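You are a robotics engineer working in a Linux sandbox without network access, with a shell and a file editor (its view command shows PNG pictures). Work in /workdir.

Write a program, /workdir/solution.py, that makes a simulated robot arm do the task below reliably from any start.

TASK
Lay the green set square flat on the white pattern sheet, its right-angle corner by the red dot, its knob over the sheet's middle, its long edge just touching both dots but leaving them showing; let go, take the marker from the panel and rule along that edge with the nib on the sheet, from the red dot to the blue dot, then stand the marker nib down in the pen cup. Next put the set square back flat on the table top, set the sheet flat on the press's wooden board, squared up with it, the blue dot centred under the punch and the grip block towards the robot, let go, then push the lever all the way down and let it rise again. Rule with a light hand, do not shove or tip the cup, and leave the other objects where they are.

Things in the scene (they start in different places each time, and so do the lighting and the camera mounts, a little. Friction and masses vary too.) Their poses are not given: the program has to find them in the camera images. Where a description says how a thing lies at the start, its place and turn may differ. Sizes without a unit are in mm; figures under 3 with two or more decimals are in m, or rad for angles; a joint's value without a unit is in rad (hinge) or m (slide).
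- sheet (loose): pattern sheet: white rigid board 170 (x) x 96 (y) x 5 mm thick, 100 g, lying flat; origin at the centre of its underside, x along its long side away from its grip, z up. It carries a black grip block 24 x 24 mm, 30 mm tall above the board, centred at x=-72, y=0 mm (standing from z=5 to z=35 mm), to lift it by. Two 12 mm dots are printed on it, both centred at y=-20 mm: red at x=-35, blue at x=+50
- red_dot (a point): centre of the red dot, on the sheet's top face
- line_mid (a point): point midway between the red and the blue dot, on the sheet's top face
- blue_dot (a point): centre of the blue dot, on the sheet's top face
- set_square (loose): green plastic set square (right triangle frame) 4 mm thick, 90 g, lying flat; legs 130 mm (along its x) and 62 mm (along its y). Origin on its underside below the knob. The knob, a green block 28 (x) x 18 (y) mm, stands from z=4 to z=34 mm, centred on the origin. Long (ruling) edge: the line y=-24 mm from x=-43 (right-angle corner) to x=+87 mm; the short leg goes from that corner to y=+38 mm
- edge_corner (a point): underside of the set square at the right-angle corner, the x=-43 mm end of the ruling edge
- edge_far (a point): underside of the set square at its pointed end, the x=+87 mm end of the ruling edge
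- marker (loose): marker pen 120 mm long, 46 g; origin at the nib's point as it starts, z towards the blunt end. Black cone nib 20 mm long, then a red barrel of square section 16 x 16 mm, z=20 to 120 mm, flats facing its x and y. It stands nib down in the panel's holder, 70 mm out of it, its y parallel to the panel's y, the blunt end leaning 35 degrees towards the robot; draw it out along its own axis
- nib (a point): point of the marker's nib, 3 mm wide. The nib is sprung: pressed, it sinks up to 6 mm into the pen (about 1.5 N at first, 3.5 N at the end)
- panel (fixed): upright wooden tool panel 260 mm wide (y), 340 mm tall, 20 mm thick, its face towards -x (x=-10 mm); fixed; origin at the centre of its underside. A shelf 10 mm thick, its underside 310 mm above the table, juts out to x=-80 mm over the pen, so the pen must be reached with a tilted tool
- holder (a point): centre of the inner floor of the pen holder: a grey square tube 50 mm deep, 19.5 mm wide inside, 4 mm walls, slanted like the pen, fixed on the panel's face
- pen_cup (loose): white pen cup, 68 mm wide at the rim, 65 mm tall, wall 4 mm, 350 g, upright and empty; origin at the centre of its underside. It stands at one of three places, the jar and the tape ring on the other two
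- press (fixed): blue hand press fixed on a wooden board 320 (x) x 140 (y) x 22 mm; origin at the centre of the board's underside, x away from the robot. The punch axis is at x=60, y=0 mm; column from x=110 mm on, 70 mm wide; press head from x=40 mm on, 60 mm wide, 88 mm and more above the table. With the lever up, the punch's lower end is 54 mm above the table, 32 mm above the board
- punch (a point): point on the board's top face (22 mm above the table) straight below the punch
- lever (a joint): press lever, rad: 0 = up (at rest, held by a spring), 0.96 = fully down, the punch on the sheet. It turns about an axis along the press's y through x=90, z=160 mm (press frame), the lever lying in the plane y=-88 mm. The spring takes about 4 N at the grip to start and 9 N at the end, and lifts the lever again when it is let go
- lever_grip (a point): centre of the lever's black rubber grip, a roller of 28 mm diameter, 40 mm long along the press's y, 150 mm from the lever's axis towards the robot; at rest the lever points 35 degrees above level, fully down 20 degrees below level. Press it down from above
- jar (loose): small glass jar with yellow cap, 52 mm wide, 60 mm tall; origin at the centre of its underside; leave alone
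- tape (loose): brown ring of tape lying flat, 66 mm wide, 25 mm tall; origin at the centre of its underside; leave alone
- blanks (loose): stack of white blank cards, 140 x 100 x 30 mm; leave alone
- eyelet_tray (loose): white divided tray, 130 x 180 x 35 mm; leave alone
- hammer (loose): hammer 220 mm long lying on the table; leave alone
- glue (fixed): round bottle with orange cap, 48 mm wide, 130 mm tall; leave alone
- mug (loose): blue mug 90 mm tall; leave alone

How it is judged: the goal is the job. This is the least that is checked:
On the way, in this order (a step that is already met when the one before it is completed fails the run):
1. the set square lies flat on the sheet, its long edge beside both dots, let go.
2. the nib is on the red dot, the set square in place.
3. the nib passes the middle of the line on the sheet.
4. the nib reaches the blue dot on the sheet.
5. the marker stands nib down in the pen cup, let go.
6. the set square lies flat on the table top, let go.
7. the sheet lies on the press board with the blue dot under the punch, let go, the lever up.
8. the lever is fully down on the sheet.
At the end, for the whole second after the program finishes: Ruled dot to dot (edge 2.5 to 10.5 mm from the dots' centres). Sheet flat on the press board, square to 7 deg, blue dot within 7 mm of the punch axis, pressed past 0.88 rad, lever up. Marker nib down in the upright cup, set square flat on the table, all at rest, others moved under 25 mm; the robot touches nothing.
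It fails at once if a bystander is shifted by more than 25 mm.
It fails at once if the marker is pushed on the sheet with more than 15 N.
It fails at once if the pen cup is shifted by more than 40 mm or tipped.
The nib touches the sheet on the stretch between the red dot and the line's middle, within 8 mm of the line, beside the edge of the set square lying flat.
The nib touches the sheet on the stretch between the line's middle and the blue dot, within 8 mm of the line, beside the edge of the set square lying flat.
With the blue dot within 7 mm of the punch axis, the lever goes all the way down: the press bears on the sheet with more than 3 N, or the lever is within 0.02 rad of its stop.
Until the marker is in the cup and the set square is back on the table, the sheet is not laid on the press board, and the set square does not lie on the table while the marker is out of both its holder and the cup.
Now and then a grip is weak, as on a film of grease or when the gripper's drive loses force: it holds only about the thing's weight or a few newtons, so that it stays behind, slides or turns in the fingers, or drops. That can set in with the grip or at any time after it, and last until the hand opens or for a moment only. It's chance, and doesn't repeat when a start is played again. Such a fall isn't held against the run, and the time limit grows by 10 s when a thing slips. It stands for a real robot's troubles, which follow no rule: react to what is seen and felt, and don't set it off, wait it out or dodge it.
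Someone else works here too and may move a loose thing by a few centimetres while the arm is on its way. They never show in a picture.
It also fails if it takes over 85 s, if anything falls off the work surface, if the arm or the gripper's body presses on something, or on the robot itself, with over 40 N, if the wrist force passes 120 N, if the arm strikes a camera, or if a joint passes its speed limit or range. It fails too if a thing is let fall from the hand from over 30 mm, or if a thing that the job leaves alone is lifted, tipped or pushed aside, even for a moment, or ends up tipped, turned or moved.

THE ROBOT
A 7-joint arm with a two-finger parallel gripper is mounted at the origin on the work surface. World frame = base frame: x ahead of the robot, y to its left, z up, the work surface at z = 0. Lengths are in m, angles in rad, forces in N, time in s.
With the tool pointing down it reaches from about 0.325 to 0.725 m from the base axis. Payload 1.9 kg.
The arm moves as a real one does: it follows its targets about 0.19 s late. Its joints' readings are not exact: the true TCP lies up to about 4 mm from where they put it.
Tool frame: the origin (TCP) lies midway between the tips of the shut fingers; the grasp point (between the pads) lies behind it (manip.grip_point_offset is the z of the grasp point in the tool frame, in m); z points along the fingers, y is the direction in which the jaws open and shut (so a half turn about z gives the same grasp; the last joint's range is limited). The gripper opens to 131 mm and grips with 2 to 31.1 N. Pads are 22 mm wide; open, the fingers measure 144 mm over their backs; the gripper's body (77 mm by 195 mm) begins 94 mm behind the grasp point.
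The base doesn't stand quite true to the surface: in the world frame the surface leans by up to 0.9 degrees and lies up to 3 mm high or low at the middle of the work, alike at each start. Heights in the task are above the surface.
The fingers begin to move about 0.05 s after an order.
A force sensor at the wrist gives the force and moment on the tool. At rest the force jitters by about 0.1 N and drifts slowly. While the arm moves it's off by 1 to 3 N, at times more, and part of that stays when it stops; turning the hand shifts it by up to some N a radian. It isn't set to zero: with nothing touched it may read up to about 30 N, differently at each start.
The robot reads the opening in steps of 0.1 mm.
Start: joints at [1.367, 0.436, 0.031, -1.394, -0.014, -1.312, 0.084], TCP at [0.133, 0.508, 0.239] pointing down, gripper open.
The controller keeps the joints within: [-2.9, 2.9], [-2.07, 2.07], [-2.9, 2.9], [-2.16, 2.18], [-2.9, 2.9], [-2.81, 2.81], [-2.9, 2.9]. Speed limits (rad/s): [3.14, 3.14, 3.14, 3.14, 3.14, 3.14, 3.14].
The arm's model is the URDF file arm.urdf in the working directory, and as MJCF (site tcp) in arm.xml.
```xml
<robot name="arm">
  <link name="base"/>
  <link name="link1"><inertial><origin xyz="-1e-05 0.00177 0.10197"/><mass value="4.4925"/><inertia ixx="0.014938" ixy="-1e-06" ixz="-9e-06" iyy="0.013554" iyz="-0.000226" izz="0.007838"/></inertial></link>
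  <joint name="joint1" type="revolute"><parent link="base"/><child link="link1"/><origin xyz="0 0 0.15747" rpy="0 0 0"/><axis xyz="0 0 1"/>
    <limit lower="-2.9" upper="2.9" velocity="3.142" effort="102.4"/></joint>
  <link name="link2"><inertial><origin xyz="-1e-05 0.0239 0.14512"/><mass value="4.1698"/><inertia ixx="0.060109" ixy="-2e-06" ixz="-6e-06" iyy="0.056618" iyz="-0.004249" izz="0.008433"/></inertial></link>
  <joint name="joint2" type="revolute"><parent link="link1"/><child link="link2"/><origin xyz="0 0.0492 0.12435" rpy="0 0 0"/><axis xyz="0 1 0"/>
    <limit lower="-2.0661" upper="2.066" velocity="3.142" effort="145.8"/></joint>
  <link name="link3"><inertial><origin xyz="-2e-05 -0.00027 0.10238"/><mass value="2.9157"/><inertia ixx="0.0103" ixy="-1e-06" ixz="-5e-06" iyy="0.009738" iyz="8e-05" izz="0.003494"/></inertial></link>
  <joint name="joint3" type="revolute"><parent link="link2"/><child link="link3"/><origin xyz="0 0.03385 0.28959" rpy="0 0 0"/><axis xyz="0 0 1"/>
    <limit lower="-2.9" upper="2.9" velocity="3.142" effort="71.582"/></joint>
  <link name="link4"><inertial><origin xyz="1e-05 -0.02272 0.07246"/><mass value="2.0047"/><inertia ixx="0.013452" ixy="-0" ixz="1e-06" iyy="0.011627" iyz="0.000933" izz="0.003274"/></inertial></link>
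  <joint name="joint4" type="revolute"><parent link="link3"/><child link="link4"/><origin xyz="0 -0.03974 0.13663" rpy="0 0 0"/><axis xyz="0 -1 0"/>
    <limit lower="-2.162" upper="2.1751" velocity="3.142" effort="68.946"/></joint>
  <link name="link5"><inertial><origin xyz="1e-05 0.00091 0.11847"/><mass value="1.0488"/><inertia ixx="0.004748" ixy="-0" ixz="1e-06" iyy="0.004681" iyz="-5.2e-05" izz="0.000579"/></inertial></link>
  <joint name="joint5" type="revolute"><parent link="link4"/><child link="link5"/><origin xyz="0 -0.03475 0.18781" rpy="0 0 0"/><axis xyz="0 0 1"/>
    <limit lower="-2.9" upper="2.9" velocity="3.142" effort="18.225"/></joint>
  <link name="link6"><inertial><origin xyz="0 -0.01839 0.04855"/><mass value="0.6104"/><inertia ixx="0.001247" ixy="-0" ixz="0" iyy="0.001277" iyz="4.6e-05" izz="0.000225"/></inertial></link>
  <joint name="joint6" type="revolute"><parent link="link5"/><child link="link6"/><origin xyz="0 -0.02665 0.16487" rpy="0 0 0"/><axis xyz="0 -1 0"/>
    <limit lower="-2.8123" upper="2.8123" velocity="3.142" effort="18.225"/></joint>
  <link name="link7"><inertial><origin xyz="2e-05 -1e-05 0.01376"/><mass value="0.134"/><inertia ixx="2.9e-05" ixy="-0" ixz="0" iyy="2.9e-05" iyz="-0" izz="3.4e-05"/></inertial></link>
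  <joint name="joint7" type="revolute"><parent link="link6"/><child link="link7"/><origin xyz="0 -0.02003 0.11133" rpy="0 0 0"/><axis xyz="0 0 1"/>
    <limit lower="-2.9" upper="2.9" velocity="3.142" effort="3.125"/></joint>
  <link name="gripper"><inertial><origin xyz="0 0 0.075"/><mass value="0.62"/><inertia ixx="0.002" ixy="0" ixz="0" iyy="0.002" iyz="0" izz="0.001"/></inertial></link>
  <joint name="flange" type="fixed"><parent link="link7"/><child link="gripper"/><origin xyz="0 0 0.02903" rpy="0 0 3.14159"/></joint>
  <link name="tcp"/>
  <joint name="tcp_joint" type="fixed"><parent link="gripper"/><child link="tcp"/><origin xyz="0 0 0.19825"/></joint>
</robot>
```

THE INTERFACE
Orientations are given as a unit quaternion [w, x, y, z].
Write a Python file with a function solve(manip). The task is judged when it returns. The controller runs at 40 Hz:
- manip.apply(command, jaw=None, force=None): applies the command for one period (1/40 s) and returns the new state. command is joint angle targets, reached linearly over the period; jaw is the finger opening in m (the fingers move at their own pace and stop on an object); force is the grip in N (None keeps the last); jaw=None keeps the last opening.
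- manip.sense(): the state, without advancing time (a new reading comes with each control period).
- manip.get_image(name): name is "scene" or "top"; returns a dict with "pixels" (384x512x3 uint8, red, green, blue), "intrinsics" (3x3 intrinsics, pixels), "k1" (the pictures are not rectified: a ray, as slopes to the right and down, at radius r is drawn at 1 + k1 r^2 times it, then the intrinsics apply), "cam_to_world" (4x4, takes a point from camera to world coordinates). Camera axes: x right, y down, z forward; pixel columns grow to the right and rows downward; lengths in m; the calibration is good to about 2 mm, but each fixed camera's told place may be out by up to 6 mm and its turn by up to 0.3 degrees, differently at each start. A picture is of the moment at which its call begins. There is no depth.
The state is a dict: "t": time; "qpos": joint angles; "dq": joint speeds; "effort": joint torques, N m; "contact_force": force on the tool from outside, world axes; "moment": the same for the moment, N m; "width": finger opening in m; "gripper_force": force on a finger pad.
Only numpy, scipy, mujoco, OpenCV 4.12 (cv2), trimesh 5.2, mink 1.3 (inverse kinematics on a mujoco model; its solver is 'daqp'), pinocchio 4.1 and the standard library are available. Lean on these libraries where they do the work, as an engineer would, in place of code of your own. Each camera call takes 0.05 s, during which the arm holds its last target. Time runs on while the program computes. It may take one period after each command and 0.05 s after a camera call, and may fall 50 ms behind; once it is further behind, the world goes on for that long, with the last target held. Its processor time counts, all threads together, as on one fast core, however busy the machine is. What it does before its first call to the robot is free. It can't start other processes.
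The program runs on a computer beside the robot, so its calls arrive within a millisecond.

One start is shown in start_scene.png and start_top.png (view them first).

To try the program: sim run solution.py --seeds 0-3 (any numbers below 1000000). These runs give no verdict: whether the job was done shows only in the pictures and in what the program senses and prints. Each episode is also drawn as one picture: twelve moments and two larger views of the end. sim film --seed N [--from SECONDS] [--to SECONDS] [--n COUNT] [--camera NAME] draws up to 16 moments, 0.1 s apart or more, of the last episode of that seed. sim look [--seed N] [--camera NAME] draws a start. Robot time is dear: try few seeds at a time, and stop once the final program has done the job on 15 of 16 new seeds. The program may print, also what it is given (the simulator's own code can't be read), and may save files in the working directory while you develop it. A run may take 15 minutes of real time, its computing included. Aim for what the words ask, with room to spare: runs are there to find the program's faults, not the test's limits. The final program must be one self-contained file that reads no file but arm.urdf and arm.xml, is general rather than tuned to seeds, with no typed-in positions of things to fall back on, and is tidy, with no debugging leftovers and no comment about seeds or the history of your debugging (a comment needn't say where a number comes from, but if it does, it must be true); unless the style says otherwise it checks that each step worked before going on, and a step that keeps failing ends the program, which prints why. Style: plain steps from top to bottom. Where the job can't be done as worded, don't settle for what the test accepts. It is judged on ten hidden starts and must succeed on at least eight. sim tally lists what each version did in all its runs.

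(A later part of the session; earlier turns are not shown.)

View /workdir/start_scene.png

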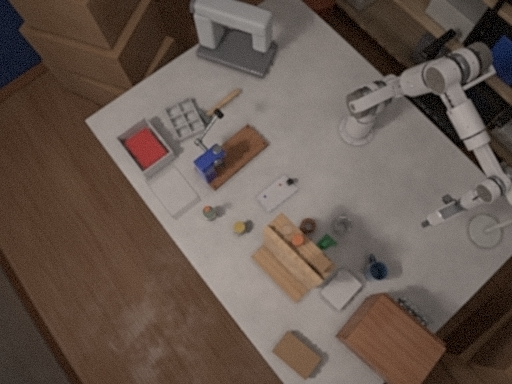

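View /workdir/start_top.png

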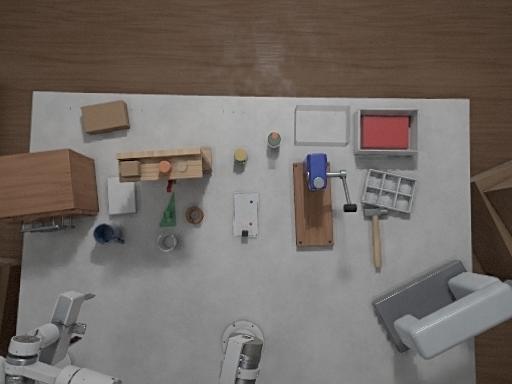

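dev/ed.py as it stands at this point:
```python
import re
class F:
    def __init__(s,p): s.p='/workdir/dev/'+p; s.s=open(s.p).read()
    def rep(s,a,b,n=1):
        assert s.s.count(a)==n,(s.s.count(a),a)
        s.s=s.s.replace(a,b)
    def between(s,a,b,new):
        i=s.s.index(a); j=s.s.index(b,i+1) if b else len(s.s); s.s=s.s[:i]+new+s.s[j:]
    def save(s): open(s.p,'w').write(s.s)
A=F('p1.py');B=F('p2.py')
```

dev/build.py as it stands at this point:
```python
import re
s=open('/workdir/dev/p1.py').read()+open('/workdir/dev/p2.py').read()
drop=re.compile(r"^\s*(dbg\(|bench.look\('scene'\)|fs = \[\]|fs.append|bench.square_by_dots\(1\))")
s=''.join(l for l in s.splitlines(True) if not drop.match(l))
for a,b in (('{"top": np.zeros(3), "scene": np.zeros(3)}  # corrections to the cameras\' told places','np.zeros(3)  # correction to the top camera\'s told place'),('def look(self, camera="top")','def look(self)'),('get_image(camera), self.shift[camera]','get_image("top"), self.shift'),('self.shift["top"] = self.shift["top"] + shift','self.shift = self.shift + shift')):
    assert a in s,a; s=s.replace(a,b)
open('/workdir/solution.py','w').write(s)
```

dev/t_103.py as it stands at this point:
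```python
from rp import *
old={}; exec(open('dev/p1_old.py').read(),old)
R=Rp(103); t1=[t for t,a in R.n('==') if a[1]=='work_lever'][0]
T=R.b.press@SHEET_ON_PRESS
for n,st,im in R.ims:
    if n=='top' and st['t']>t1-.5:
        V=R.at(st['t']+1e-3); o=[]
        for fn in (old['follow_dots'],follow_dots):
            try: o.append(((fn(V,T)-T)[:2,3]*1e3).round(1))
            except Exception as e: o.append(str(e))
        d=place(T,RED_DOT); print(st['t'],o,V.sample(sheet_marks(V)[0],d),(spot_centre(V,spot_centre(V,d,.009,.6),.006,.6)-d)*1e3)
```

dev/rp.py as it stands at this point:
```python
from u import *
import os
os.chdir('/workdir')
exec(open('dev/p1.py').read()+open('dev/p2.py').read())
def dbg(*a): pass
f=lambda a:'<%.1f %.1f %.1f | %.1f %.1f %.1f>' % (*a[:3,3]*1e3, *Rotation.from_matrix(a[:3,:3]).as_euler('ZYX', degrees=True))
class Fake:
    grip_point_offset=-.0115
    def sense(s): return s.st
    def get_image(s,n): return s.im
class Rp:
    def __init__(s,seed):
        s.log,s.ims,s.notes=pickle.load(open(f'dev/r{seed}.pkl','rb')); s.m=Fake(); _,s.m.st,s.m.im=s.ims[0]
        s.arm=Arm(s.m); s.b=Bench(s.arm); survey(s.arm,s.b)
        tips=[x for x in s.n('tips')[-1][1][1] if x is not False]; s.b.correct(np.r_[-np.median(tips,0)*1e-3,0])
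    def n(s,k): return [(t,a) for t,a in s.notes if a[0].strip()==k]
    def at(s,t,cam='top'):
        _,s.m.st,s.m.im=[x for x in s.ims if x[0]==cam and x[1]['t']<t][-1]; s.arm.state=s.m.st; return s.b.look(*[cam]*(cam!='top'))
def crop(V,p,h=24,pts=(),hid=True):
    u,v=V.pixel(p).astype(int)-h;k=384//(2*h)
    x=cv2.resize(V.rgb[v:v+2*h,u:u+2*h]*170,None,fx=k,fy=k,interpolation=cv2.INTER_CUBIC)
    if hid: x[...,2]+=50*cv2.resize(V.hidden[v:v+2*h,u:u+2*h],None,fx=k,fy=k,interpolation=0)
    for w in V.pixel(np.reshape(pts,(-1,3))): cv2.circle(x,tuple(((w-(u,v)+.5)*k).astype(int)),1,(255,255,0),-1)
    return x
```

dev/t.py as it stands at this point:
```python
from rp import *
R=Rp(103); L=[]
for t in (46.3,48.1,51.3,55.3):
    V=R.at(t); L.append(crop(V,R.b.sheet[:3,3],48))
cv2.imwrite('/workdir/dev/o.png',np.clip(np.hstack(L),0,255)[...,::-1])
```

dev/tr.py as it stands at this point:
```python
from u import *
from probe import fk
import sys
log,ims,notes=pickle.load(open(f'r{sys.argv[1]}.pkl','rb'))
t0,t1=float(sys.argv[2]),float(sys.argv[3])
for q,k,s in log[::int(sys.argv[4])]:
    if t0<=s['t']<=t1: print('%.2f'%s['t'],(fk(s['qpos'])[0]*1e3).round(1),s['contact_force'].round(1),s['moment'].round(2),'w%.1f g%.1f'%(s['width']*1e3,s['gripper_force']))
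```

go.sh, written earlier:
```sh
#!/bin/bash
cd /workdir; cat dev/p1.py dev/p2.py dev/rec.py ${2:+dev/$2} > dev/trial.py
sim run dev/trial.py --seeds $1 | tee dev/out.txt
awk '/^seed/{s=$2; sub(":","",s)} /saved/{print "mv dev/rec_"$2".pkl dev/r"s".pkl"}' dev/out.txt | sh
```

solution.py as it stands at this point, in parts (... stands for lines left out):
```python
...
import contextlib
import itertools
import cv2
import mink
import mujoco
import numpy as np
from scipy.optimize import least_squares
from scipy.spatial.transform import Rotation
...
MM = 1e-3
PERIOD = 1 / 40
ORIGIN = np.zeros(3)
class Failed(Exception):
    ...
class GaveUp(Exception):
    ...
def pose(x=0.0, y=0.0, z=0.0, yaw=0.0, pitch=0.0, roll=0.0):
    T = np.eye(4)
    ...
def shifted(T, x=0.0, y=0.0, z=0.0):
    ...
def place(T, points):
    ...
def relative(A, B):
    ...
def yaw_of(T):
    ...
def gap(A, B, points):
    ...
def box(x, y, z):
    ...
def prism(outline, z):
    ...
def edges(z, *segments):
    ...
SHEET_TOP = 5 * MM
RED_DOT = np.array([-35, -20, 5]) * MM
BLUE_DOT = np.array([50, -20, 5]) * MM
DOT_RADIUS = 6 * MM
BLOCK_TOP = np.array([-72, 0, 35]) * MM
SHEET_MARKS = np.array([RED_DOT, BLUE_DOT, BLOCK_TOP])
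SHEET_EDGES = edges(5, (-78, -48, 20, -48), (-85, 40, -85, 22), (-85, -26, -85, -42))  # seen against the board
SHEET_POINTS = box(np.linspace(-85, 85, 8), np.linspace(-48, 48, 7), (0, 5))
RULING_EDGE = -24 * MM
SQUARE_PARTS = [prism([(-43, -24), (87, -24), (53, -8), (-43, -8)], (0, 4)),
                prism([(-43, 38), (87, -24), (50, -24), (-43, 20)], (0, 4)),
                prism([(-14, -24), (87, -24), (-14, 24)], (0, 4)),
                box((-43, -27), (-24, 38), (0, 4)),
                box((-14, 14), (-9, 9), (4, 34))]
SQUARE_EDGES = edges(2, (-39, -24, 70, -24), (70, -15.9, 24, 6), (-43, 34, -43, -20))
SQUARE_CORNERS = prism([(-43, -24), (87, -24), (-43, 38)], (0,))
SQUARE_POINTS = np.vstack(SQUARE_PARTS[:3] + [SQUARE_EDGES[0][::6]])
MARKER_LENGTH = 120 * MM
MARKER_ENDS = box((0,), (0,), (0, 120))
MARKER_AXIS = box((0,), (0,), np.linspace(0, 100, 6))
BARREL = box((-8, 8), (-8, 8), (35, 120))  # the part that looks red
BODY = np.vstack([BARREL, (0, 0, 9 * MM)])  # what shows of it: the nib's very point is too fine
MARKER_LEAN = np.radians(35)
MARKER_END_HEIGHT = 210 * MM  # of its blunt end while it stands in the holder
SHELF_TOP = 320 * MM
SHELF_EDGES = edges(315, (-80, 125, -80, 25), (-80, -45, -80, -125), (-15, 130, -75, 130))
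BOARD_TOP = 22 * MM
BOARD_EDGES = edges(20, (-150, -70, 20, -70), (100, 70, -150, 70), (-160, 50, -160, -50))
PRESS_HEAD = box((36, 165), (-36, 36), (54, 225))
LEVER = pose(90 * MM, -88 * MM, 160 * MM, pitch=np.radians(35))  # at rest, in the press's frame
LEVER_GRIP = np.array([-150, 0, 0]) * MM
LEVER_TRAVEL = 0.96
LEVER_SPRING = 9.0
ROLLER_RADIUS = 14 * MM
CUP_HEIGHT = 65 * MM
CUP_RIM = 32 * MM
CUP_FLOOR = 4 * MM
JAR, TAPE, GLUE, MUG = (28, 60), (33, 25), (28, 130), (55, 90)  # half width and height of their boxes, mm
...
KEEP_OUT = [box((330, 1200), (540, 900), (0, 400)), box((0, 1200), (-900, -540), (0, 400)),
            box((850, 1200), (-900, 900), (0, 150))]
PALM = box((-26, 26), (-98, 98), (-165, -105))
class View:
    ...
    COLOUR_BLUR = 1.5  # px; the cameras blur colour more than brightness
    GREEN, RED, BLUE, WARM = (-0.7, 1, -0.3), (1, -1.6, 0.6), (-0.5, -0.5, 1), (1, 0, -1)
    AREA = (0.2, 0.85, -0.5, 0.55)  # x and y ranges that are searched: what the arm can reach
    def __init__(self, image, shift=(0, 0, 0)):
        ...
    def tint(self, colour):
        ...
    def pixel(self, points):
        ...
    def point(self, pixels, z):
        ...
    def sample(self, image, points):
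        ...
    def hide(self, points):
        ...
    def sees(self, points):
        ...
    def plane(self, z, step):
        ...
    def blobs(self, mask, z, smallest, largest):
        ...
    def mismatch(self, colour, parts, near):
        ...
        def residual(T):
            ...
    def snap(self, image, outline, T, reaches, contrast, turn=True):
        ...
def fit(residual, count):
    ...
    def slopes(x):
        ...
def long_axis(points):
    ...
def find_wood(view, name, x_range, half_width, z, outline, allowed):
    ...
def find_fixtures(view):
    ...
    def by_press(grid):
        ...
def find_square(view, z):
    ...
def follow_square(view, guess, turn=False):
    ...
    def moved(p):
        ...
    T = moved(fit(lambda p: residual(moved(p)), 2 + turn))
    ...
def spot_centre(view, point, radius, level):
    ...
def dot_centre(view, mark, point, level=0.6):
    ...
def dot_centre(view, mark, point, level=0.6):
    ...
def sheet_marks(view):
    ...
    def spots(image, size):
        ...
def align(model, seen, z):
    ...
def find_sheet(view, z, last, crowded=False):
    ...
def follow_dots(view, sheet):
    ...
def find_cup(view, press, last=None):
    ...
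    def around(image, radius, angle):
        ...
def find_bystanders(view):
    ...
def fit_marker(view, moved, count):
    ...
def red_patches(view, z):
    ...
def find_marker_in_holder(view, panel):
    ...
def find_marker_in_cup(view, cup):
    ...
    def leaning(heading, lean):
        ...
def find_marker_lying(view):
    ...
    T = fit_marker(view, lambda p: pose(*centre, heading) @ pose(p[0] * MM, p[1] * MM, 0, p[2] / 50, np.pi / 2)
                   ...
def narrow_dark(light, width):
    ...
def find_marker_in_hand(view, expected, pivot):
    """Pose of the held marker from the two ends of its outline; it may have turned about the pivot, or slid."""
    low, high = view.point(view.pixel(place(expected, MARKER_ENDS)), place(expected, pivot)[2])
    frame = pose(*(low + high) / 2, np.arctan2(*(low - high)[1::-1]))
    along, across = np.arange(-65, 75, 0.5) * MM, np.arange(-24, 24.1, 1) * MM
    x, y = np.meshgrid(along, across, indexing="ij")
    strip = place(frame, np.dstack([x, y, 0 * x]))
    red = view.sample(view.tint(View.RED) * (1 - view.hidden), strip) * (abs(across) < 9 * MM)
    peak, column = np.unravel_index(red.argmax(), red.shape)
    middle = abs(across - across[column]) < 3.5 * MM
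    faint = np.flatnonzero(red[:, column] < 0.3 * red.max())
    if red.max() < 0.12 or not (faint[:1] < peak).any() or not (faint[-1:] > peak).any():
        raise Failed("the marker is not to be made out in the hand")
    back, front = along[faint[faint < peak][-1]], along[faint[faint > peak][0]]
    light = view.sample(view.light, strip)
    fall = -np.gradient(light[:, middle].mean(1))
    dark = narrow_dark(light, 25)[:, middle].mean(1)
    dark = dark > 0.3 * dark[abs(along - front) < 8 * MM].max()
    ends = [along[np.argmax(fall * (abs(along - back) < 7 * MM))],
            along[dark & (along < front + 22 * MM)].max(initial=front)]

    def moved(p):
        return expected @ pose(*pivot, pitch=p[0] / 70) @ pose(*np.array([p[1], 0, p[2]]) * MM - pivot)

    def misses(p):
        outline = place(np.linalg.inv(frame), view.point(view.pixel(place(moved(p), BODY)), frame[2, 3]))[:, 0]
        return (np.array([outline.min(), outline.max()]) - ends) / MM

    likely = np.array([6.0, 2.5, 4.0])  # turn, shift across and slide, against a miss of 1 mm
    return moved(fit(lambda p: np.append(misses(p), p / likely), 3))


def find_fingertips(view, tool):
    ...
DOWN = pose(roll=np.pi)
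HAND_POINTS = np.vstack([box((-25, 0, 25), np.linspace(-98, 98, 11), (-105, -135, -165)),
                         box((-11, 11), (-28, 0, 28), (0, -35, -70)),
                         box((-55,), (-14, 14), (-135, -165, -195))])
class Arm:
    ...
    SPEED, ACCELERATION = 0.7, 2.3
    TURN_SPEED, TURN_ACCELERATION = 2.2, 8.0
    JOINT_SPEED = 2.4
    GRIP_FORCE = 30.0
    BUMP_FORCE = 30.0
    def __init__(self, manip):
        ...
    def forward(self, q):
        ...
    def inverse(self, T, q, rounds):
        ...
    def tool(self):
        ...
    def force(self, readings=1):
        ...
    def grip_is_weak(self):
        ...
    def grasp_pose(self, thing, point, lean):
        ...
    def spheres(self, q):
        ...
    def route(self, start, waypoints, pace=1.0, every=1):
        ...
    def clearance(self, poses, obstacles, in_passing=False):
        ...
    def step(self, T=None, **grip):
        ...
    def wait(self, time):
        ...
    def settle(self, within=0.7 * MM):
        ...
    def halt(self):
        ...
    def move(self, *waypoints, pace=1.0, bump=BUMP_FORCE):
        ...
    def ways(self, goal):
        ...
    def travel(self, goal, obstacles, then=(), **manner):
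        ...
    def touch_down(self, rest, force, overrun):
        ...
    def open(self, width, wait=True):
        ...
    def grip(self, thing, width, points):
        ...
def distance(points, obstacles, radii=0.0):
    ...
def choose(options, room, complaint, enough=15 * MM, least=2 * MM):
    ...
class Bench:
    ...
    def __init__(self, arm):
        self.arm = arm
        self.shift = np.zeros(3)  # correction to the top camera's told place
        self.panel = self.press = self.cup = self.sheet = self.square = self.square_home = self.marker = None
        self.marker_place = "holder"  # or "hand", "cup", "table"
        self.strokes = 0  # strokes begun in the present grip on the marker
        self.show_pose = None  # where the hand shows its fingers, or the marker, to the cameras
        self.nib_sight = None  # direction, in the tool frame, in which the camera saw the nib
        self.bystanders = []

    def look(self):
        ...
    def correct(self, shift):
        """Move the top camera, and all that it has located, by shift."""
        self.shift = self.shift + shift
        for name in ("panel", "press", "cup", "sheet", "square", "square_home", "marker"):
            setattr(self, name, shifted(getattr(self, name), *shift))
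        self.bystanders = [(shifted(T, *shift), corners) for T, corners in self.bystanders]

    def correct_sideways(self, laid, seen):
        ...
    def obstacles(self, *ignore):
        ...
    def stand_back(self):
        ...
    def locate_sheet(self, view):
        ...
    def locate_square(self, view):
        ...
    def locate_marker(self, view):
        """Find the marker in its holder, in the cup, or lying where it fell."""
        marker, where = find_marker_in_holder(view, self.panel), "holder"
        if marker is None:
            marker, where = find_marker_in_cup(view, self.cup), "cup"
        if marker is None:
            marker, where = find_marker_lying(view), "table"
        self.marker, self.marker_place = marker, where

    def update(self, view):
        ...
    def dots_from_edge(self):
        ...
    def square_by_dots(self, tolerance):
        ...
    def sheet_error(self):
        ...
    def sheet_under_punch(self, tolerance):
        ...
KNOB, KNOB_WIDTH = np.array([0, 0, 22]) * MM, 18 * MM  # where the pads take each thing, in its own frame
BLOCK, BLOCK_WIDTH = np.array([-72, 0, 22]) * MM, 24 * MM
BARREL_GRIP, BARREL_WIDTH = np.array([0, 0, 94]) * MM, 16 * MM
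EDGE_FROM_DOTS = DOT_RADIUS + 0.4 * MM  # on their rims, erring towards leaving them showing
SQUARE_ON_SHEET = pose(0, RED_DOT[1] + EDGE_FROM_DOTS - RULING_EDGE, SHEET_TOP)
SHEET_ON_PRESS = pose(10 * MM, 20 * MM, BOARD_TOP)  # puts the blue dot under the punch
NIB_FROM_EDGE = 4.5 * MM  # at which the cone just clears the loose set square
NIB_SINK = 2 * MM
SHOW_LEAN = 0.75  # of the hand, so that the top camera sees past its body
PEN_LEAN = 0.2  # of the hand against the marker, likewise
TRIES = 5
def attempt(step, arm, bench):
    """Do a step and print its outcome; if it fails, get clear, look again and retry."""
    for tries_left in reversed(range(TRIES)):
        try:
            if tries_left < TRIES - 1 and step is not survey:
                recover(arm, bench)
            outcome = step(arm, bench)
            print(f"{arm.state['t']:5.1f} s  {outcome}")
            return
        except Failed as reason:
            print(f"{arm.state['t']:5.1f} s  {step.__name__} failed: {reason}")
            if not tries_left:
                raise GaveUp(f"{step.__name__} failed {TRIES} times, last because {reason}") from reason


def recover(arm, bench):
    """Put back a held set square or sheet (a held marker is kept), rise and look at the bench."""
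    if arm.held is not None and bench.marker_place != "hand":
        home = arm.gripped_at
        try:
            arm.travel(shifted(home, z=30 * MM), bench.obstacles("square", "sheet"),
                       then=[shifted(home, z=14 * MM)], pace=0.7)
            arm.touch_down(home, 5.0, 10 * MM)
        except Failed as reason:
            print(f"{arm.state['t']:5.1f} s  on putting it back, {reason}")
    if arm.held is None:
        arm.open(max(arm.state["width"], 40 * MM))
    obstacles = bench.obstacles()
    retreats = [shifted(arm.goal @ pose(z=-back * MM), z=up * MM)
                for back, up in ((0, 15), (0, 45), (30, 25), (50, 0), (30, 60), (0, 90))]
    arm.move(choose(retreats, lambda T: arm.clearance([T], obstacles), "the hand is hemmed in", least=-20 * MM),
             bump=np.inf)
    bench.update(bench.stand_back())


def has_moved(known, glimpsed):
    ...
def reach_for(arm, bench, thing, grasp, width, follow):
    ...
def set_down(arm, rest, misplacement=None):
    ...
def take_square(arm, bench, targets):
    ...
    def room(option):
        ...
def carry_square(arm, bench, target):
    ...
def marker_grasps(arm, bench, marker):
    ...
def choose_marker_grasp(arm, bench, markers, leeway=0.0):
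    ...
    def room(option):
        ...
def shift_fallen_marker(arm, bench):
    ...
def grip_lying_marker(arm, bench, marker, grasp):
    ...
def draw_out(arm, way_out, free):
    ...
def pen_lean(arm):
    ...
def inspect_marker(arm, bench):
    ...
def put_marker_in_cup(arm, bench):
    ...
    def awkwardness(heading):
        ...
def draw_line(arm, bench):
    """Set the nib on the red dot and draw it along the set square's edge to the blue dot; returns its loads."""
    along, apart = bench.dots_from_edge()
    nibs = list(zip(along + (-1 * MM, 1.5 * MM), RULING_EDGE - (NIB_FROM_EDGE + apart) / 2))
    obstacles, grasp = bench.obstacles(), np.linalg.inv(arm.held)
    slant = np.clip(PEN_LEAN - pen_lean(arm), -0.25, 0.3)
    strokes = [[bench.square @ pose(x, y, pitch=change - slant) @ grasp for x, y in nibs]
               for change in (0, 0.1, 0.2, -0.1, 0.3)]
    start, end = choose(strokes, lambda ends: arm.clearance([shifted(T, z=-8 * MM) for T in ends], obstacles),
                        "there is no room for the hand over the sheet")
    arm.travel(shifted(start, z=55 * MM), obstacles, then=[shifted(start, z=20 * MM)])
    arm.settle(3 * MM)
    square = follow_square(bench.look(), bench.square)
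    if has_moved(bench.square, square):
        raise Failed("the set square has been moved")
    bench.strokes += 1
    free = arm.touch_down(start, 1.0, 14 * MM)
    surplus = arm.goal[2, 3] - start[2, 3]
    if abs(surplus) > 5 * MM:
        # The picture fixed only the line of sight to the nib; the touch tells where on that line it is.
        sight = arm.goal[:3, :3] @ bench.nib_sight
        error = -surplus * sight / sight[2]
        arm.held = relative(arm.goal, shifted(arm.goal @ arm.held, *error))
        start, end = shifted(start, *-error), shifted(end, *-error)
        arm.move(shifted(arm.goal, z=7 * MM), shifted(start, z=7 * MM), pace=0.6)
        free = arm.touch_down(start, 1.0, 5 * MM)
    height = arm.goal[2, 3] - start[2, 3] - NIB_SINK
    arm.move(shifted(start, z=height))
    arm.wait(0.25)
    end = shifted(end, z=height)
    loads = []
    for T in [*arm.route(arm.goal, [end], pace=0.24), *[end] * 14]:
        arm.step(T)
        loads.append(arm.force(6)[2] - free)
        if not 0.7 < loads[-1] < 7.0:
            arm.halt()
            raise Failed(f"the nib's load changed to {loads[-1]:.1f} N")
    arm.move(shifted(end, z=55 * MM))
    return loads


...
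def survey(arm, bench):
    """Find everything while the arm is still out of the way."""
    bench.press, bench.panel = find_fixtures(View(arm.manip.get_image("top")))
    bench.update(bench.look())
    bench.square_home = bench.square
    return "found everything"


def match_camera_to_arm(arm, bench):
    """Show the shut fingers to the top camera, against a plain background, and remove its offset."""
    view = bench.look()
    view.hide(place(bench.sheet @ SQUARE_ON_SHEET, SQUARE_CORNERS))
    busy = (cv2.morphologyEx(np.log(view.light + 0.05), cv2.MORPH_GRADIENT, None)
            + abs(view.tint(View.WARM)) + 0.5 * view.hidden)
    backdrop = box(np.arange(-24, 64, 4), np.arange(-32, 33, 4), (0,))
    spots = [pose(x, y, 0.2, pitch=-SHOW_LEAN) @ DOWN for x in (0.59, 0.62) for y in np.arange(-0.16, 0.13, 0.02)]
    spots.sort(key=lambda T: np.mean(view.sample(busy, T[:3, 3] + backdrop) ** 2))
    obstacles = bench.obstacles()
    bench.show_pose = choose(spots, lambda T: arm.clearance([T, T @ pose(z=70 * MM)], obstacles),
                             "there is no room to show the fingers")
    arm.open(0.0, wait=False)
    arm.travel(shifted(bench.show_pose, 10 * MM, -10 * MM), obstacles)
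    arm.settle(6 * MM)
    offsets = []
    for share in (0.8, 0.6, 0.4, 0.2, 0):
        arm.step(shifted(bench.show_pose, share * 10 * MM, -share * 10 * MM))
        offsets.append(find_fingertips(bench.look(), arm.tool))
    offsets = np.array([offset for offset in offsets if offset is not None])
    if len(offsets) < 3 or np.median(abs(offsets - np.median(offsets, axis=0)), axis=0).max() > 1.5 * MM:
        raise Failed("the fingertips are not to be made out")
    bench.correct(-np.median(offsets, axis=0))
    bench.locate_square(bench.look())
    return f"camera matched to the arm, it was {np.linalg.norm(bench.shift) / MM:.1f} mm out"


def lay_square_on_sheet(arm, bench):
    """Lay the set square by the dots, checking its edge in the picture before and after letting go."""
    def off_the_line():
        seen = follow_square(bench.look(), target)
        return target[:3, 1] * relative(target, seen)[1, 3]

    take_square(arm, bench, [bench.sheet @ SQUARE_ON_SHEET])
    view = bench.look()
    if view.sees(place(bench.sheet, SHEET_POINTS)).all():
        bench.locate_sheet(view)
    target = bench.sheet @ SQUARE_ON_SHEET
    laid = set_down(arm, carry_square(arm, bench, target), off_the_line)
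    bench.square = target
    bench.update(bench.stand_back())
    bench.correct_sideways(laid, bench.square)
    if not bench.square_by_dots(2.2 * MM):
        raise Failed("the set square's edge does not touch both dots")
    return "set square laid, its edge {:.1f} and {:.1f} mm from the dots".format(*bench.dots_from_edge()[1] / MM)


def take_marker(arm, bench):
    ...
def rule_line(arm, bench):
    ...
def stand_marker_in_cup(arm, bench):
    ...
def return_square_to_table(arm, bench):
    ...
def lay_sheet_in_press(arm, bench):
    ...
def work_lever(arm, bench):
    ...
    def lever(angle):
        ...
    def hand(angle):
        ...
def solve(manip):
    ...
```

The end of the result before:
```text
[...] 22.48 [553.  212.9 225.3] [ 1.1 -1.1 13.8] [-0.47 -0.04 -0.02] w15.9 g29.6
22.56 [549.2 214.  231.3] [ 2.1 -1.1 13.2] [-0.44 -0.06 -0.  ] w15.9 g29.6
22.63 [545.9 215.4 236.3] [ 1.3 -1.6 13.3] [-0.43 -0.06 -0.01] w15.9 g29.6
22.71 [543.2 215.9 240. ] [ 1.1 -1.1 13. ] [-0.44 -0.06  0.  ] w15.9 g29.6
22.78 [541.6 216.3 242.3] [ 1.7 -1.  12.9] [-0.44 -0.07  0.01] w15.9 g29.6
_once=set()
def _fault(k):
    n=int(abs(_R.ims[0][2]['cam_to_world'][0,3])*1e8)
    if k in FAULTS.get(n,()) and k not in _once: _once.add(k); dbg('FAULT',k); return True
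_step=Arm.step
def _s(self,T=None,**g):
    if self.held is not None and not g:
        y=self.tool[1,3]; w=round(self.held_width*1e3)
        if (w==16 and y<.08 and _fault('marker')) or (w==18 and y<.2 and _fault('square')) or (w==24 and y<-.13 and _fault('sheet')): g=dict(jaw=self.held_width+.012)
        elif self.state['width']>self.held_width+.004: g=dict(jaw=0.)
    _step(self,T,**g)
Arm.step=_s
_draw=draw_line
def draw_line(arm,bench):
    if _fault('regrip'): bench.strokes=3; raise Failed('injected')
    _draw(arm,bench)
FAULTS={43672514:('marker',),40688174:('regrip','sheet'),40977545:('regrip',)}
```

```bash
cd /workdir/dev && python3 - <<'E'
from ed import *
B.rep('''        except Failed as reason:
            print(f"{arm.state['t']:5.1f} s  on putting it back, {reason}")
    if arm.held is None:
''','''        except Failed as reason:
            if arm.held is not None and arm.goal[2, 3] > home[2, 3] + 20 * MM:
                raise  # too high to let go
            print(f"{arm.state['t']:5.1f} s  on putting it back, {reason}")
        arm.held = None
    if arm.held is None:
''')
B.rep('''        self.panel = self.press = self.cup = self.sheet = self.square = self.square_home = self.marker = None
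''','''        self.panel = self.press = self.cup = self.sheet = self.square = self.marker = None
        self.square_home = self.marker_home = None
''')
B.rep('"square", "square_home", "marker"):','"square", "marker", "square_home", "marker_home"):')
B.rep('''self.panel), "holder"
''','''self.panel), "holder"
        if marker is not None and self.marker_home is not None:
            marker = self.marker_home  # it may have tipped a little, but the holder is fixed
''')
B.rep('    bench.square_home = bench.square\n','    bench.square_home, bench.marker_home = bench.square, bench.marker\n')
B.save()
E
python3 build.py
cat > x3.py <<'E'
_once=set(); _weak=[0]
def _fault(k):
    n=int(abs(_R.ims[0][2]['cam_to_world'][0,3])*1e8)
    if k in FAULTS.get(n,()) and k not in _once: _once.add(k); dbg('FAULT',k); return True
_step=Arm.step
def _s(self,T=None,**g):
    if self.held is not None and not g:
        y=self.tool[1,3]; w=round(self.held_width*1e3); up=self.tool[2,3]-self.gripped_at[2,3]
        if w==16 and y<.08 and _fault('marker'): g=dict(jaw=self.held_width+.012)
        elif self.state['width']>self.held_width+.004: g=dict(jaw=0.)
        elif w==18 and up>.002 and _fault('wsquare'): g=dict(jaw=0.,force=8.)
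        elif w==24 and up>.015 and _fault('wsheet'): g=dict(jaw=0.,force=3.)
    _step(self,T,**g)
Arm.step=_s
FAULTS={42041743:('wsquare','wsheet'),43672514:('marker',)}
E
./go.sh 103 x3.py | tail -80; python3 t_103.py
```

```text
seed 103: ran (73.18 s, 0.28 s of it while the program computed)
  peaks (forces smoothed over 0.04 s; joint_speed as a share of its limit): {'wrist_N': 23.07, 'joint_speed': 0.69}; upsets: ['set_square was moved 18 mm at 1.2 s']
  printed:
    0.00 == survey
    0.10    seen <567.8 30.8 0.0 | -5.3 0.0 0.0> <416.3 246.3 0.0 | 18.6 0.0 0.0> <376.0 338.0 0.0 | 0.0 0.0 0.0> holder <631.1 232.7 111.7 | 0.9 -35.0 0.0> 5
      0.0 s  found everything
    0.10 == match_camera_to_arm
    3.02 tips [array([-2.5, 11.9]), array([-3.5, 12.1]), array([-3.5, 11.7]), array([-3.5, 12.4]), array([-3.5, 11.8])] <590.0 -100.0 200.0 | 0.0 -43.0 180.0>
      3.0 s  camera matched to the arm, it was 12.4 mm out
    3.08 == lay_square_on_sheet
    4.60    again <1.0 -0.1 0.0 | -0.0 0.0 0.0> <422.5 217.5 10.9 | 18.3 -14.3 180.0>
    6.00 FAULT wsquare
    6.03    PADFORCE 8.0
      6.1 s  lay_square_on_sheet failed: the grip is too weak to carry the set square
    9.72    seen <571.4 18.8 0.0 | -5.3 0.0 0.0> <419.9 209.9 0.0 | 17.4 0.0 0.0> <379.5 326.1 0.0 | 0.0 0.0 0.0> holder <634.6 220.8 111.7 | 0.9 -35.0 0.0> 5
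    9.72 == lay_square_on_sheet
    10.75    again <-0.8 0.4 0.0 | -0.0 0.0 0.0> <422.6 210.7 10.9 | 17.4 -14.3 180.0>
    15.05    misplaced [-0.02 -0.18 -0.  ]
    15.05    down <572.3 29.2 5.1 | -5.3 0.0 0.0>
    16.55    seen <571.3 18.9 0.0 | -5.3 0.0 0.0> <573.7 28.8 5.0 | -5.3 0.0 0.0> <379.5 326.1 0.0 | 0.0 0.0 0.0> holder <634.6 220.8 111.7 | 0.9 -35.0 0.0> 5
    16.55    dots [-36.48  48.52] [6.07 6.06]
     16.5 s  set square laid, its edge 6.1 and 6.1 mm from the dots
    16.55 == take_marker
    16.55    grasp <589.1 220.4 180.8 | 0.9 -46.5 180.0> <-103.0 -0.2 210.0 | 0.0 -35.0 0.0>
    20.45    give [0. 0. 0.]
     20.4 s  marker in hand
    20.45 == rule_line
    22.85    inhand <2.7 0.0 -1.7 | -0.0 -0.7 -0.0> [2.81 2.36 2.59 2.13 2.65]
    22.85    dots [-36.48  48.52] [6.07 6.06]
    24.00    again <-0.5 0.1 0.0 | -0.0 0.0 0.0> <533.4 3.4 89.4 | -5.3 -11.5 180.0>
    25.75    nib <534.0 3.4 3.9 | -5.3 -0.8 0.0>
    30.15    inhand <0.1 -0.0 0.4 | -0.0 -0.3 -0.0> [ 1.35  1.43 -1.65 -1.17  0.13]
     30.1 s  line ruled with 1.7 to 2.8 N on the nib
    30.15 == stand_marker_in_cup
    32.00    cup <0.0 0.0 0.0 | 0.0 0.0 0.0> <387.8 314.1 85.4 | 27.4 -10.1 -165.4>
    35.38    cupfloor <376.8 331.9 3.8 | 30.0 -0.0 14.3>
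    36.83    seen <571.3 19.2 -0.0 | -5.3 0.0 0.0> <573.5 29.3 5.0 | -5.2 0.0 0.0> <379.5 326.4 -0.0 | 0.0 0.0 0.0> cup <368.8 345.0 4.0 | -59.9 34.4 0.0> 5
     36.8 s  marker in the cup, the edge now 6.1 and 6.3 mm from the dots
    36.83 == return_square_to_table
    38.05    again <0.0 -0.0 0.0 | -0.0 0.0 0.0> <576.3 29.0 15.9 | -5.2 -14.3 180.0>
    39.23    PADFORCE 25.3
     39.6 s  return_square_to_table failed: the grip is too weak to carry the set square
    43.30    seen <569.8 16.6 0.0 | -5.0 0.0 0.0> <569.9 25.9 5.0 | -6.0 0.0 0.0> <379.5 326.4 -0.0 | 0.0 0.0 0.0> cup <368.8 345.0 4.0 | -59.9 34.4 0.0> 5
    43.30 == return_square_to_table
    44.51    again <0.1 0.1 0.0 | 0.0 0.0 0.0> <572.8 25.6 15.9 | -6.0 -14.3 180.0>
    49.43    down <389.8 234.7 -0.1 | 18.6 0.0 0.0>
    50.83    seen <569.6 16.3 0.0 | -5.5 0.0 0.0> <393.5 232.6 0.0 | 18.7 0.0 0.0> <379.5 326.4 -0.0 | 0.0 0.0 0.0> cup <368.7 344.9 4.0 | -59.6 34.4 0.0> 5
     50.8 s  set square back on the table
    50.83 == lay_sheet_in_press
    51.91    again <-0.3 -0.2 0.0 | 0.0 0.0 0.0> <500.3 23.0 10.7 | -5.5 -11.5 180.0>
    53.46 FAULT wsheet
    53.48    PADFORCE 3.0
    53.71    lifted <-8.8 -0.4 0.0 | 0.0 0.0 -0.0>
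     53.7 s  lay_sheet_in_press failed: the sheet does not sit firm and level in the fingers
    57.88    seen <567.9 16.6 0.0 | -4.9 0.0 0.0> <393.3 232.6 0.0 | 18.8 0.0 0.0> <379.5 326.4 -0.0 | 0.0 0.0 0.0> cup <368.7 344.9 4.0 | -59.7 34.4 0.0> 5
    57.88 == lay_sheet_in_press
    58.93    again <0.1 0.1 -0.0 | -0.0 0.0 0.0> <498.4 22.6 10.7 | -4.9 -11.5 180.0>
    60.73    lifted <-0.3 -0.1 0.0 | -0.0 0.0 -0.0>
    63.58    down <534.2 -264.1 23.1 | 5.0 0.0 0.0>
    64.96    seen <534.5 -262.0 22.0 | 5.2 0.0 0.0> <393.3 232.4 0.0 | 18.8 0.0 0.0> <379.5 326.4 -0.0 | 0.0 0.0 0.0> cup <368.7 344.9 4.0 | -59.7 34.4 -0.0> 6
     64.9 s  sheet in the press, the blue dot 2.3 mm from the punch, 0.2 degrees off square
    64.96 == work_lever
    69.13    bottom 0.998 22.577 0.002 [-9.99  3.84 20.46]
    71.76    seen <534.7 -264.0 22.0 | 5.2 0.0 0.0> <393.5 230.4 0.0 | 18.7 0.0 0.0> <379.7 324.4 0.0 | 0.0 0.0 0.0> cup <368.9 342.8 4.0 | -59.7 34.4 -0.0> 6
     71.7 s  lever pushed to its stop with 23 N and up again
    Done.
    saved 42041743
seed 103 drawn, picture: /workdir/pics/film_50_103.png
1 run
64.9083 [array([0.4, 2. ]), array([0.4, 2. ])] 1.2993261 [0.3722 2.0039 0.    ]
66.2083 ['the sheet is not where it should be', array([-0.6,  2.3])] 1.3419421 [-12.9934   7.3582   0.    ]
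71.7083 [array([-0.4,  1.9]), array([-0.4,  1.9])] 1.2751745 [-0.4444  1.9188  0.    ]
```

```bash
cd /workdir/dev && ./go.sh 10 x3.py | cut -c1-230 | tail -70
```

```text
seed 10: ran (45.51 s, 0.11 s of it while the program computed)
  peaks (forces smoothed over 0.04 s; joint_speed as a share of its limit): {'wrist_N': 8.59, 'joint_speed': 0.63}
  printed:
    0.00 == survey
    0.10    seen <540.6 -51.0 0.0 | 9.3 0.0 0.0> <452.1 256.9 0.0 | -6.6 0.0 0.0> <350.0 286.0 0.0 | 0.0 0.0 0.0> holder <640.5 256.0 111.7 | 7.0 -35.0 0.0> 4
      0.0 s  found everything
    0.10 == match_camera_to_arm
    2.45 tips [array([-4. , -0.5]), array([-3. , -0.6]), array([-4. , -0.4]), array([-4.,  0.]), array([-3. , -0.3])] <590.0 60.0 200.0 | 0.0 -43.0 180.0>
      2.4 s  camera matched to the arm, it was 4.0 mm out
    2.50 == lay_square_on_sheet
    3.62    again <1.8 -0.4 0.0 | -0.0 0.0 0.0> <460.5 256.5 10.9 | -7.0 -14.3 180.0>
    8.43    misplaced [-0.04  0.24  0.  ]
    8.43    down <542.9 -40.2 5.5 | 9.3 0.0 0.0>
    9.90    seen <544.6 -50.4 0.0 | 9.3 0.0 0.0> <540.0 -39.8 5.0 | 9.9 0.0 0.0> <354.0 286.4 0.0 | 0.0 0.0 0.0> holder <644.5 256.4 111.7 | 7.0 -35.0 0.0> 4
    9.90    dots [-32.45  52.54] [6.86 7.73]
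      9.8 s  set square laid, its edge 6.9 and 7.7 mm from the dots
    9.90 == take_marker
    9.90    grasp <599.4 250.1 180.8 | 7.0 -46.5 180.0> <-105.3 0.8 210.0 | 0.0 -35.0 -0.0>
    13.95    give [0. 0. 0.]
     13.9 s  marker in hand
    13.95 == rule_line
    14.68 FAULT marker
     14.9 s  rule_line failed: the marker is not to be made out in the hand
     15.0 s  rule_line failed: it slipped out of the fingers
    16.45    seen <544.7 -51.2 0.0 | 9.3 0.0 0.0> <539.9 -40.9 5.0 | 9.9 0.0 0.0> <354.1 285.7 0.0 | 0.0 0.0 0.0> table <659.7 43.9 8.0 | 175.9 90.0 0.0> 4
    16.45 == rule_line
    16.45 == take_marker
    24.13    down <415.4 55.2 8.3 | 85.9 90.0 0.0>
    26.36    seen <544.7 -51.2 0.0 | 9.3 0.0 0.0> <539.8 -40.9 5.0 | 9.9 0.0 0.0> <354.1 285.7 0.0 | 0.0 0.0 0.0> table <419.1 55.0 8.0 | 86.1 90.0 0.0> 4
    26.36    grasp <424.9 140.4 9.2 | -93.9 -47.0 -180.0> <-262.2 -52.9 8.0 | -100.9 -90.0 0.0>
    32.66    give [0. 0. 0.]
     32.7 s  marker in hand
    35.26    inhand <-27.9 0.0 -26.4 | 0.0 19.3 0.0> [-28.33 -27.78 -27.9  -26.88 -27.9 ]
    35.26    dots [-32.09  52.91] [6.68 7.56]
    36.41    again <-31.7 -18.7 0.0 | 0.0 0.0 0.0> <481.2 -81.1 116.6 | 9.9 12.2 180.0>
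     36.4 s  rule_line failed: the set square has been moved
    37.53    seen <544.7 -51.2 0.0 | 9.3 0.0 0.0> <540.1 -40.8 5.0 | 9.8 0.0 0.0> <354.1 285.7 0.0 | 0.0 0.0 0.0> hand <419.1 55.0 8.0 | 86.1 90.0 0.0> 4
    37.53 == rule_line
    39.13    inhand <-1.9 0.0 -3.4 | 0.0 2.2 -0.0> [-2.96 -1.89 -0.78 -0.91 -2.5 ]
    39.13    dots [-32.42  52.58] [6.76 7.5 ]
     40.2 s  rule_line failed: the set square is not seen lying flat where it should be
    41.41    seen <544.7 -51.2 0.0 | 9.3 0.0 0.0> <540.1 -40.7 5.0 | 9.6 0.0 0.0> <354.1 285.7 0.0 | 0.0 0.0 0.0> hand <419.1 55.0 8.0 | 86.1 90.0 0.0> 4
    41.41 == rule_line
    43.01    inhand <0.2 -0.0 0.1 | -0.0 -0.2 -0.0> [-0.96  0.12  0.59  0.2  -0.79]
    43.01    dots [-32.35  52.65] [6.9  7.39]
    44.16    again <105.0 -40.0 0.0 | 0.0 0.0 0.0> <478.2 -81.3 119.0 | 9.6 10.2 180.0>
     44.1 s  rule_line failed: the set square has been moved
    Stopped: rule_line failed 5 times, last because the set square has been moved.
    saved 43672514
seed 10 drawn, picture: /workdir/pics/film_51_10.png
1 run
```

```bash
cd /workdir/dev && cat > t.py <<'E'
from rp import *
R=Rp(10); L=[]
g=R.n('grasp')[-1][1][1]; M=R.n('seen')[3][1][5]@pose(yaw=np.pi); held=relative(g,M)
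for t in (35.2,39.1,36.42):
    V=R.at(t); T=R.arm.tool; print(f(T),f(T@held))
    h2=held@R.n('inhand')[0][1][1]
    L.append(crop(V,T[:3,3],48,np.vstack([place(T@held,MARKER_ENDS),place(T@h2,MARKER_ENDS[:1])])))
V=R.at(35.2);L.append(crop(V,R.arm.tool[:3,3],24,hid=False))
cv2.imwrite('/workdir/dev/o.png',np.clip(np.hstack(L),0,255)[...,::-1].astype('u1'))
for s in (0,2,4,5,7,8,9,10,11,12,13,103):
    R=Rp(s); t=[t for t,a in R.n('again') if t>R.n('inhand')[0][0]][0]; V=R.at(t+.01)
    sq=[a[2] for tt,a in R.n('seen') if tt<t][-1]
    print(s,V.sees(place(sq,SQUARE_EDGES[0])).mean(),V.sees(place(sq,SQUARE_CORNERS)))
E
python3 t.py; python3 tr.py 10 29 33 6
```

View /workdir/dev/o.png

```text
<590.8 59.4 200.2 | -0.0 -17.2 179.9> <664.4 59.3 156.6 | 0.1 -60.1 -0.1>
<590.6 59.8 200.0 | -0.0 -17.2 180.0> <664.3 59.8 156.4 | -0.0 -60.2 -0.0>
<482.2 -79.9 138.9 | 9.9 12.0 180.0> <524.6 -72.5 64.9 | 9.9 -30.9 -0.0>
0 0.5921052631578947 [False  True False]
2 0.5 [False  True False]
4 0.4605263157894737 [False  True False]
5 0.618421052631579 [False  True False]
7 0.5921052631578947 [False  True False]
8 0.618421052631579 [False  True False]
9 0.6973684210526315 [False  True False]
10 0.0 [False False False]
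11 0.6973684210526315 [False  True False]
12 0.6447368421052632 [False  True False]
13 0.618421052631579 [False  True False]
103 0.6052631578947368 [False  True False]
29.13 [424.9 140.6  18.5] [ 6.6 18.1 11.3] [ 0.84  0.24 -0.65] w36.0 g0.0
29.28 [425.  140.3  15.2] [ 5.3 18.5 11.5] [ 0.84  0.23 -0.66] w36.0 g0.0
29.43 [425.  140.2  13.1] [ 6.3 18.6 11.8] [ 0.84  0.24 -0.65] w36.0 g0.0
29.58 [425.  140.4  11.3] [ 5.9 18.1 11.4] [ 0.84  0.23 -0.64] w36.0 g0.0
29.73 [424.9 140.4   9.7] [ 5.9 18.  11.3] [ 0.83  0.23 -0.65] w36.0 g0.0
29.88 [424.9 140.4   8.2] [ 5.9 18.4 11.9] [ 0.83  0.23 -0.65] w36.0 g0.0
30.03 [424.9 140.3   7.4] [ 5.4 19.1 14.3] [ 0.62  0.33 -0.73] w36.0 g1.1
30.18 [424.9 140.3   7.3] [ 5.3 19.7 15.6] [ 0.41  0.44 -0.81] w36.0 g2.0
30.33 [424.9 140.3   7.3] [ 5.1 19.7 16.1] [ 0.34  0.45 -0.82] w36.0 g2.3
30.48 [424.9 140.4   7.5] [ 5.5 18.4 13.7] [ 0.56  0.35 -0.73] w36.0 g0.9
30.63 [424.9 140.6   7.6] [ 6.2 18.2 11.9] [ 0.73  0.26 -0.65] w36.0 g0.2
30.78 [424.8 140.8   7.9] [ 5.9 18.3 11.8] [ 0.83  0.23 -0.65] w36.0 g0.0
30.93 [424.8 140.8   8.3] [ 5.9 18.4 11.7] [ 0.84  0.24 -0.65] w36.0 g0.0
31.08 [424.8 140.6   8.5] [ 5.9 18.8 11.7] [ 0.84  0.24 -0.64] w36.0 g0.0
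31.23 [424.9 140.4   8.6] [ 6.4 18.5 11.1] [ 0.9   0.22 -0.6 ] w15.8 g29.7
31.38 [424.8 140.5   8.7] [ 6.1 18.6 11.1] [ 0.88  0.22 -0.66] w15.8 g29.7
31.53 [424.8 140.5   8.7] [ 5.8 18.3 10.8] [ 0.91  0.23 -0.64] w15.8 g29.7
31.68 [424.8 140.5   9.3] [ 6.1 18.6 10.8] [ 0.91  0.22 -0.66] w15.8 g29.7
31.83 [424.7 140.4  11.9] [ 6.2 18.7 11.1] [ 0.91  0.23 -0.66] w15.8 g29.7
31.98 [424.8 140.4  18.2] [ 6.3 18.2 11.1] [ 0.91  0.21 -0.66] w15.8 g29.7
32.13 [424.8 140.4  28.5] [ 5.6 18.3 10.5] [ 0.92  0.24 -0.66] w15.8 g29.7
32.28 [424.9 140.5  41.9] [ 5.5 17.5 10.6] [ 0.92  0.22 -0.64] w15.8 g29.7
32.43 [425.  140.5  56.1] [ 5.8 18.3 11. ] [ 0.9   0.22 -0.65] w15.8 g29.7
32.58 [424.9 140.4  68.2] [ 6.1 17.5 10.6] [ 0.91  0.21 -0.65] w15.8 g29.7
32.73 [424.6 140.1  75.7] [ 6.1 18.5 11.2] [ 0.9   0.21 -0.65] w15.8 g29.7
32.88 [425.  140.2  78.2] [ 6.1 18.5 11. ] [ 0.93  0.24 -0.65] w15.8 g29.7
```

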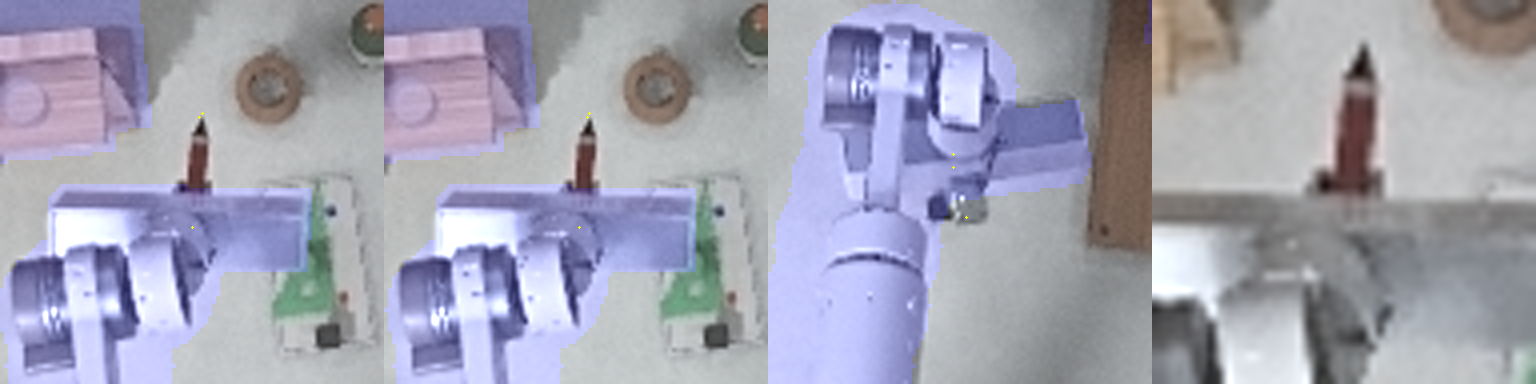

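```bash
cd /workdir/dev && python3 - <<'E'
from ed import *
A.rep('''        return (np.array([outline.min(), outline.max()]) - ends) / MM
''','''        return (np.array([outline.min(), outline.max()]) - ends) * in_view / MM
''')
A.rep('''.max(initial=front)]
''','''.max(initial=front)]
    in_view = view.sees(place(expected, MARKER_ENDS[::-1]))
''')
B.rep('''    square = follow_square(bench.look(), bench.square)
    dbg('   again', relative(bench.square, square), start)
    if has_moved(bench.square, square):
''','''    view = bench.look()
    in_view = view.sees(place(bench.square, SQUARE_EDGES[0])).mean() > 0.25
    dbg('   again', in_view, start)
    if in_view and has_moved(bench.square, follow_square(view, bench.square)):
''')
B.save();A.save()
E
cat > t.py <<'E'
from rp import *
for s in (0,2,4,5,7,8,9,10,11,12,13,103):
    R=Rp(s); held=relative(R.arm.grasp_pose(np.eye(4),BARREL_GRIP,PEN_LEAN),np.eye(4))
    if s==10: held=relative(R.n('grasp')[-1][1][1],R.n('seen')[3][1][5]@pose(yaw=np.pi))
    V=R.at(R.n('inhand')[0][0]+.01); E=R.arm.tool@held
    print(s,V.sees(place(E,MARKER_ENDS)),f(relative(E,find_marker_in_hand(V,E,BARREL_GRIP+(0,0,.006)))))
E
python3 t.py; python3 build.py; ./go.sh 10 x3.py | cut -c1-230 | tail -n +1 | grep -v "seen\|=="
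```

```text
0 [ True  True] <1.2 -0.0 -0.2 | -0.0 -0.6 -0.0>
2 [ True  True] <-5.0 -0.0 -0.5 | 0.0 3.1 0.0>
4 [ True  True] <-0.7 -0.0 0.6 | -0.0 0.1 -0.0>
5 [ True  True] <0.8 0.0 1.7 | 0.0 -1.2 0.0>
7 [ True  True] <-0.7 -0.0 -1.4 | 0.0 1.1 0.0>
8 [ True  True] <0.1 0.0 -0.6 | -0.0 0.2 -0.0>
9 [ True  True] <10.1 -0.0 2.3 | 0.0 -6.5 0.0>
10 [ True False] <5.7 -0.0 -1.6 | -0.0 -2.9 -0.0>
11 [ True  True] <5.3 0.0 -1.5 | 0.0 -2.3 -0.0>
12 [ True  True] <11.0 -0.0 3.2 | 0.0 -7.4 0.0>
13 [ True  True] <3.6 0.0 -0.9 | 0.0 -1.6 -0.0>
103 [ True  True] <2.7 0.0 -1.7 | -0.0 -0.7 0.0>
seed 10: ran (74.6 s, 0.23 s of it while the program computed)
  peaks (forces smoothed over 0.04 s; joint_speed as a share of its limit): {'wrist_N': 22.76, 'joint_speed': 0.66}
  printed:
      0.0 s  found everything
    2.52 tips [array([-4. , -0.5]), array([-3.5, -0.7]), array([-4. , -0.4]), array([-4. , -0.1]), array([-3. , -0.4])] <590.0 60.0 200.0 | 0.0 -43.0 180.0>
      2.5 s  camera matched to the arm, it was 4.0 mm out
    3.69    again <2.1 -0.4 0.0 | -0.0 0.0 0.0> <460.4 256.6 10.9 | -7.1 -14.3 180.0>
    8.49    misplaced [-0.05  0.31  0.  ]
    8.49    down <542.9 -40.2 5.5 | 9.3 0.0 0.0>
    9.97    dots [-32.66  52.33] [6.62 7.78]
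      9.9 s  set square laid, its edge 6.6 and 7.8 mm from the dots
    9.97    grasp <599.3 250.2 180.8 | 7.0 -46.5 180.0> <-105.3 0.8 210.0 | 0.0 -35.0 -0.0>
    14.02    give [0. 0. 0.]
     14.0 s  marker in hand
    14.74 FAULT marker
     15.1 s  rule_line failed: it slipped out of the fingers
    23.36    down <402.6 182.6 12.9 | -74.5 90.0 0.0>
    25.91    grasp <426.5 103.1 10.5 | 105.1 -55.6 180.0> <-266.6 -159.2 8.0 | 98.1 -90.0 0.0>
    32.41    give [0. 0. 0.]
     32.4 s  marker in hand
    35.03    inhand <5.0 -0.0 -1.0 | 0.0 -2.6 -0.0> [5.7  5.07 4.43 4.99 4.96]
    35.03    dots [-33.01  51.98] [6.32 7.53]
    36.23    again True <497.8 -78.3 89.3 | 10.1 25.5 180.0>
    38.43    nib <512.2 -75.9 -0.5 | 10.1 -11.5 -0.0>
    39.91    nib <512.3 -75.9 5.0 | 10.1 -11.5 -0.0>
    44.51    inhand <-0.6 -0.0 0.1 | 0.0 0.3 0.0> [-0.52 -1.23 -0.64 -1.37 -0.14]
     44.5 s  line ruled with 1.9 to 2.9 N on the nib
    45.71    cup <0.0 0.0 0.0 | 0.0 0.0 0.0> <346.1 299.7 81.7 | -60.0 22.3 180.0>
    49.28    cupfloor <357.2 280.7 5.8 | -60.0 -14.3 0.0>
     51.1 s  marker in the cup, the edge now 6.7 and 7.5 mm from the dots
    52.33    again <3.7 -1.0 0.0 | -0.0 0.0 0.0> <543.4 -40.1 15.9 | 9.8 -14.3 180.0>
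    57.13    down <456.2 256.7 -0.5 | -6.6 0.0 0.0>
     58.5 s  set square back on the table
    59.68    again <-0.3 -0.1 0.0 | 0.0 0.0 0.0> <476.3 -61.9 10.7 | 8.9 -11.5 180.0>
    61.48    lifted <-0.2 0.0 0.0 | 0.0 0.0 0.0>
    64.28    down <608.3 -269.2 22.6 | -5.0 0.0 0.0>
     65.7 s  sheet in the press, the blue dot 0.9 mm from the punch, 0.5 degrees off square
    70.31    bottom 1.008 21.899 0.002 [-10.35   5.53  19.22]
     73.2 s  lever pushed to its stop with 22 N and up again
    Done.
    saved 43672514
seed 10 drawn, picture: /workdir/pics/film_52_10.png
1 run
```

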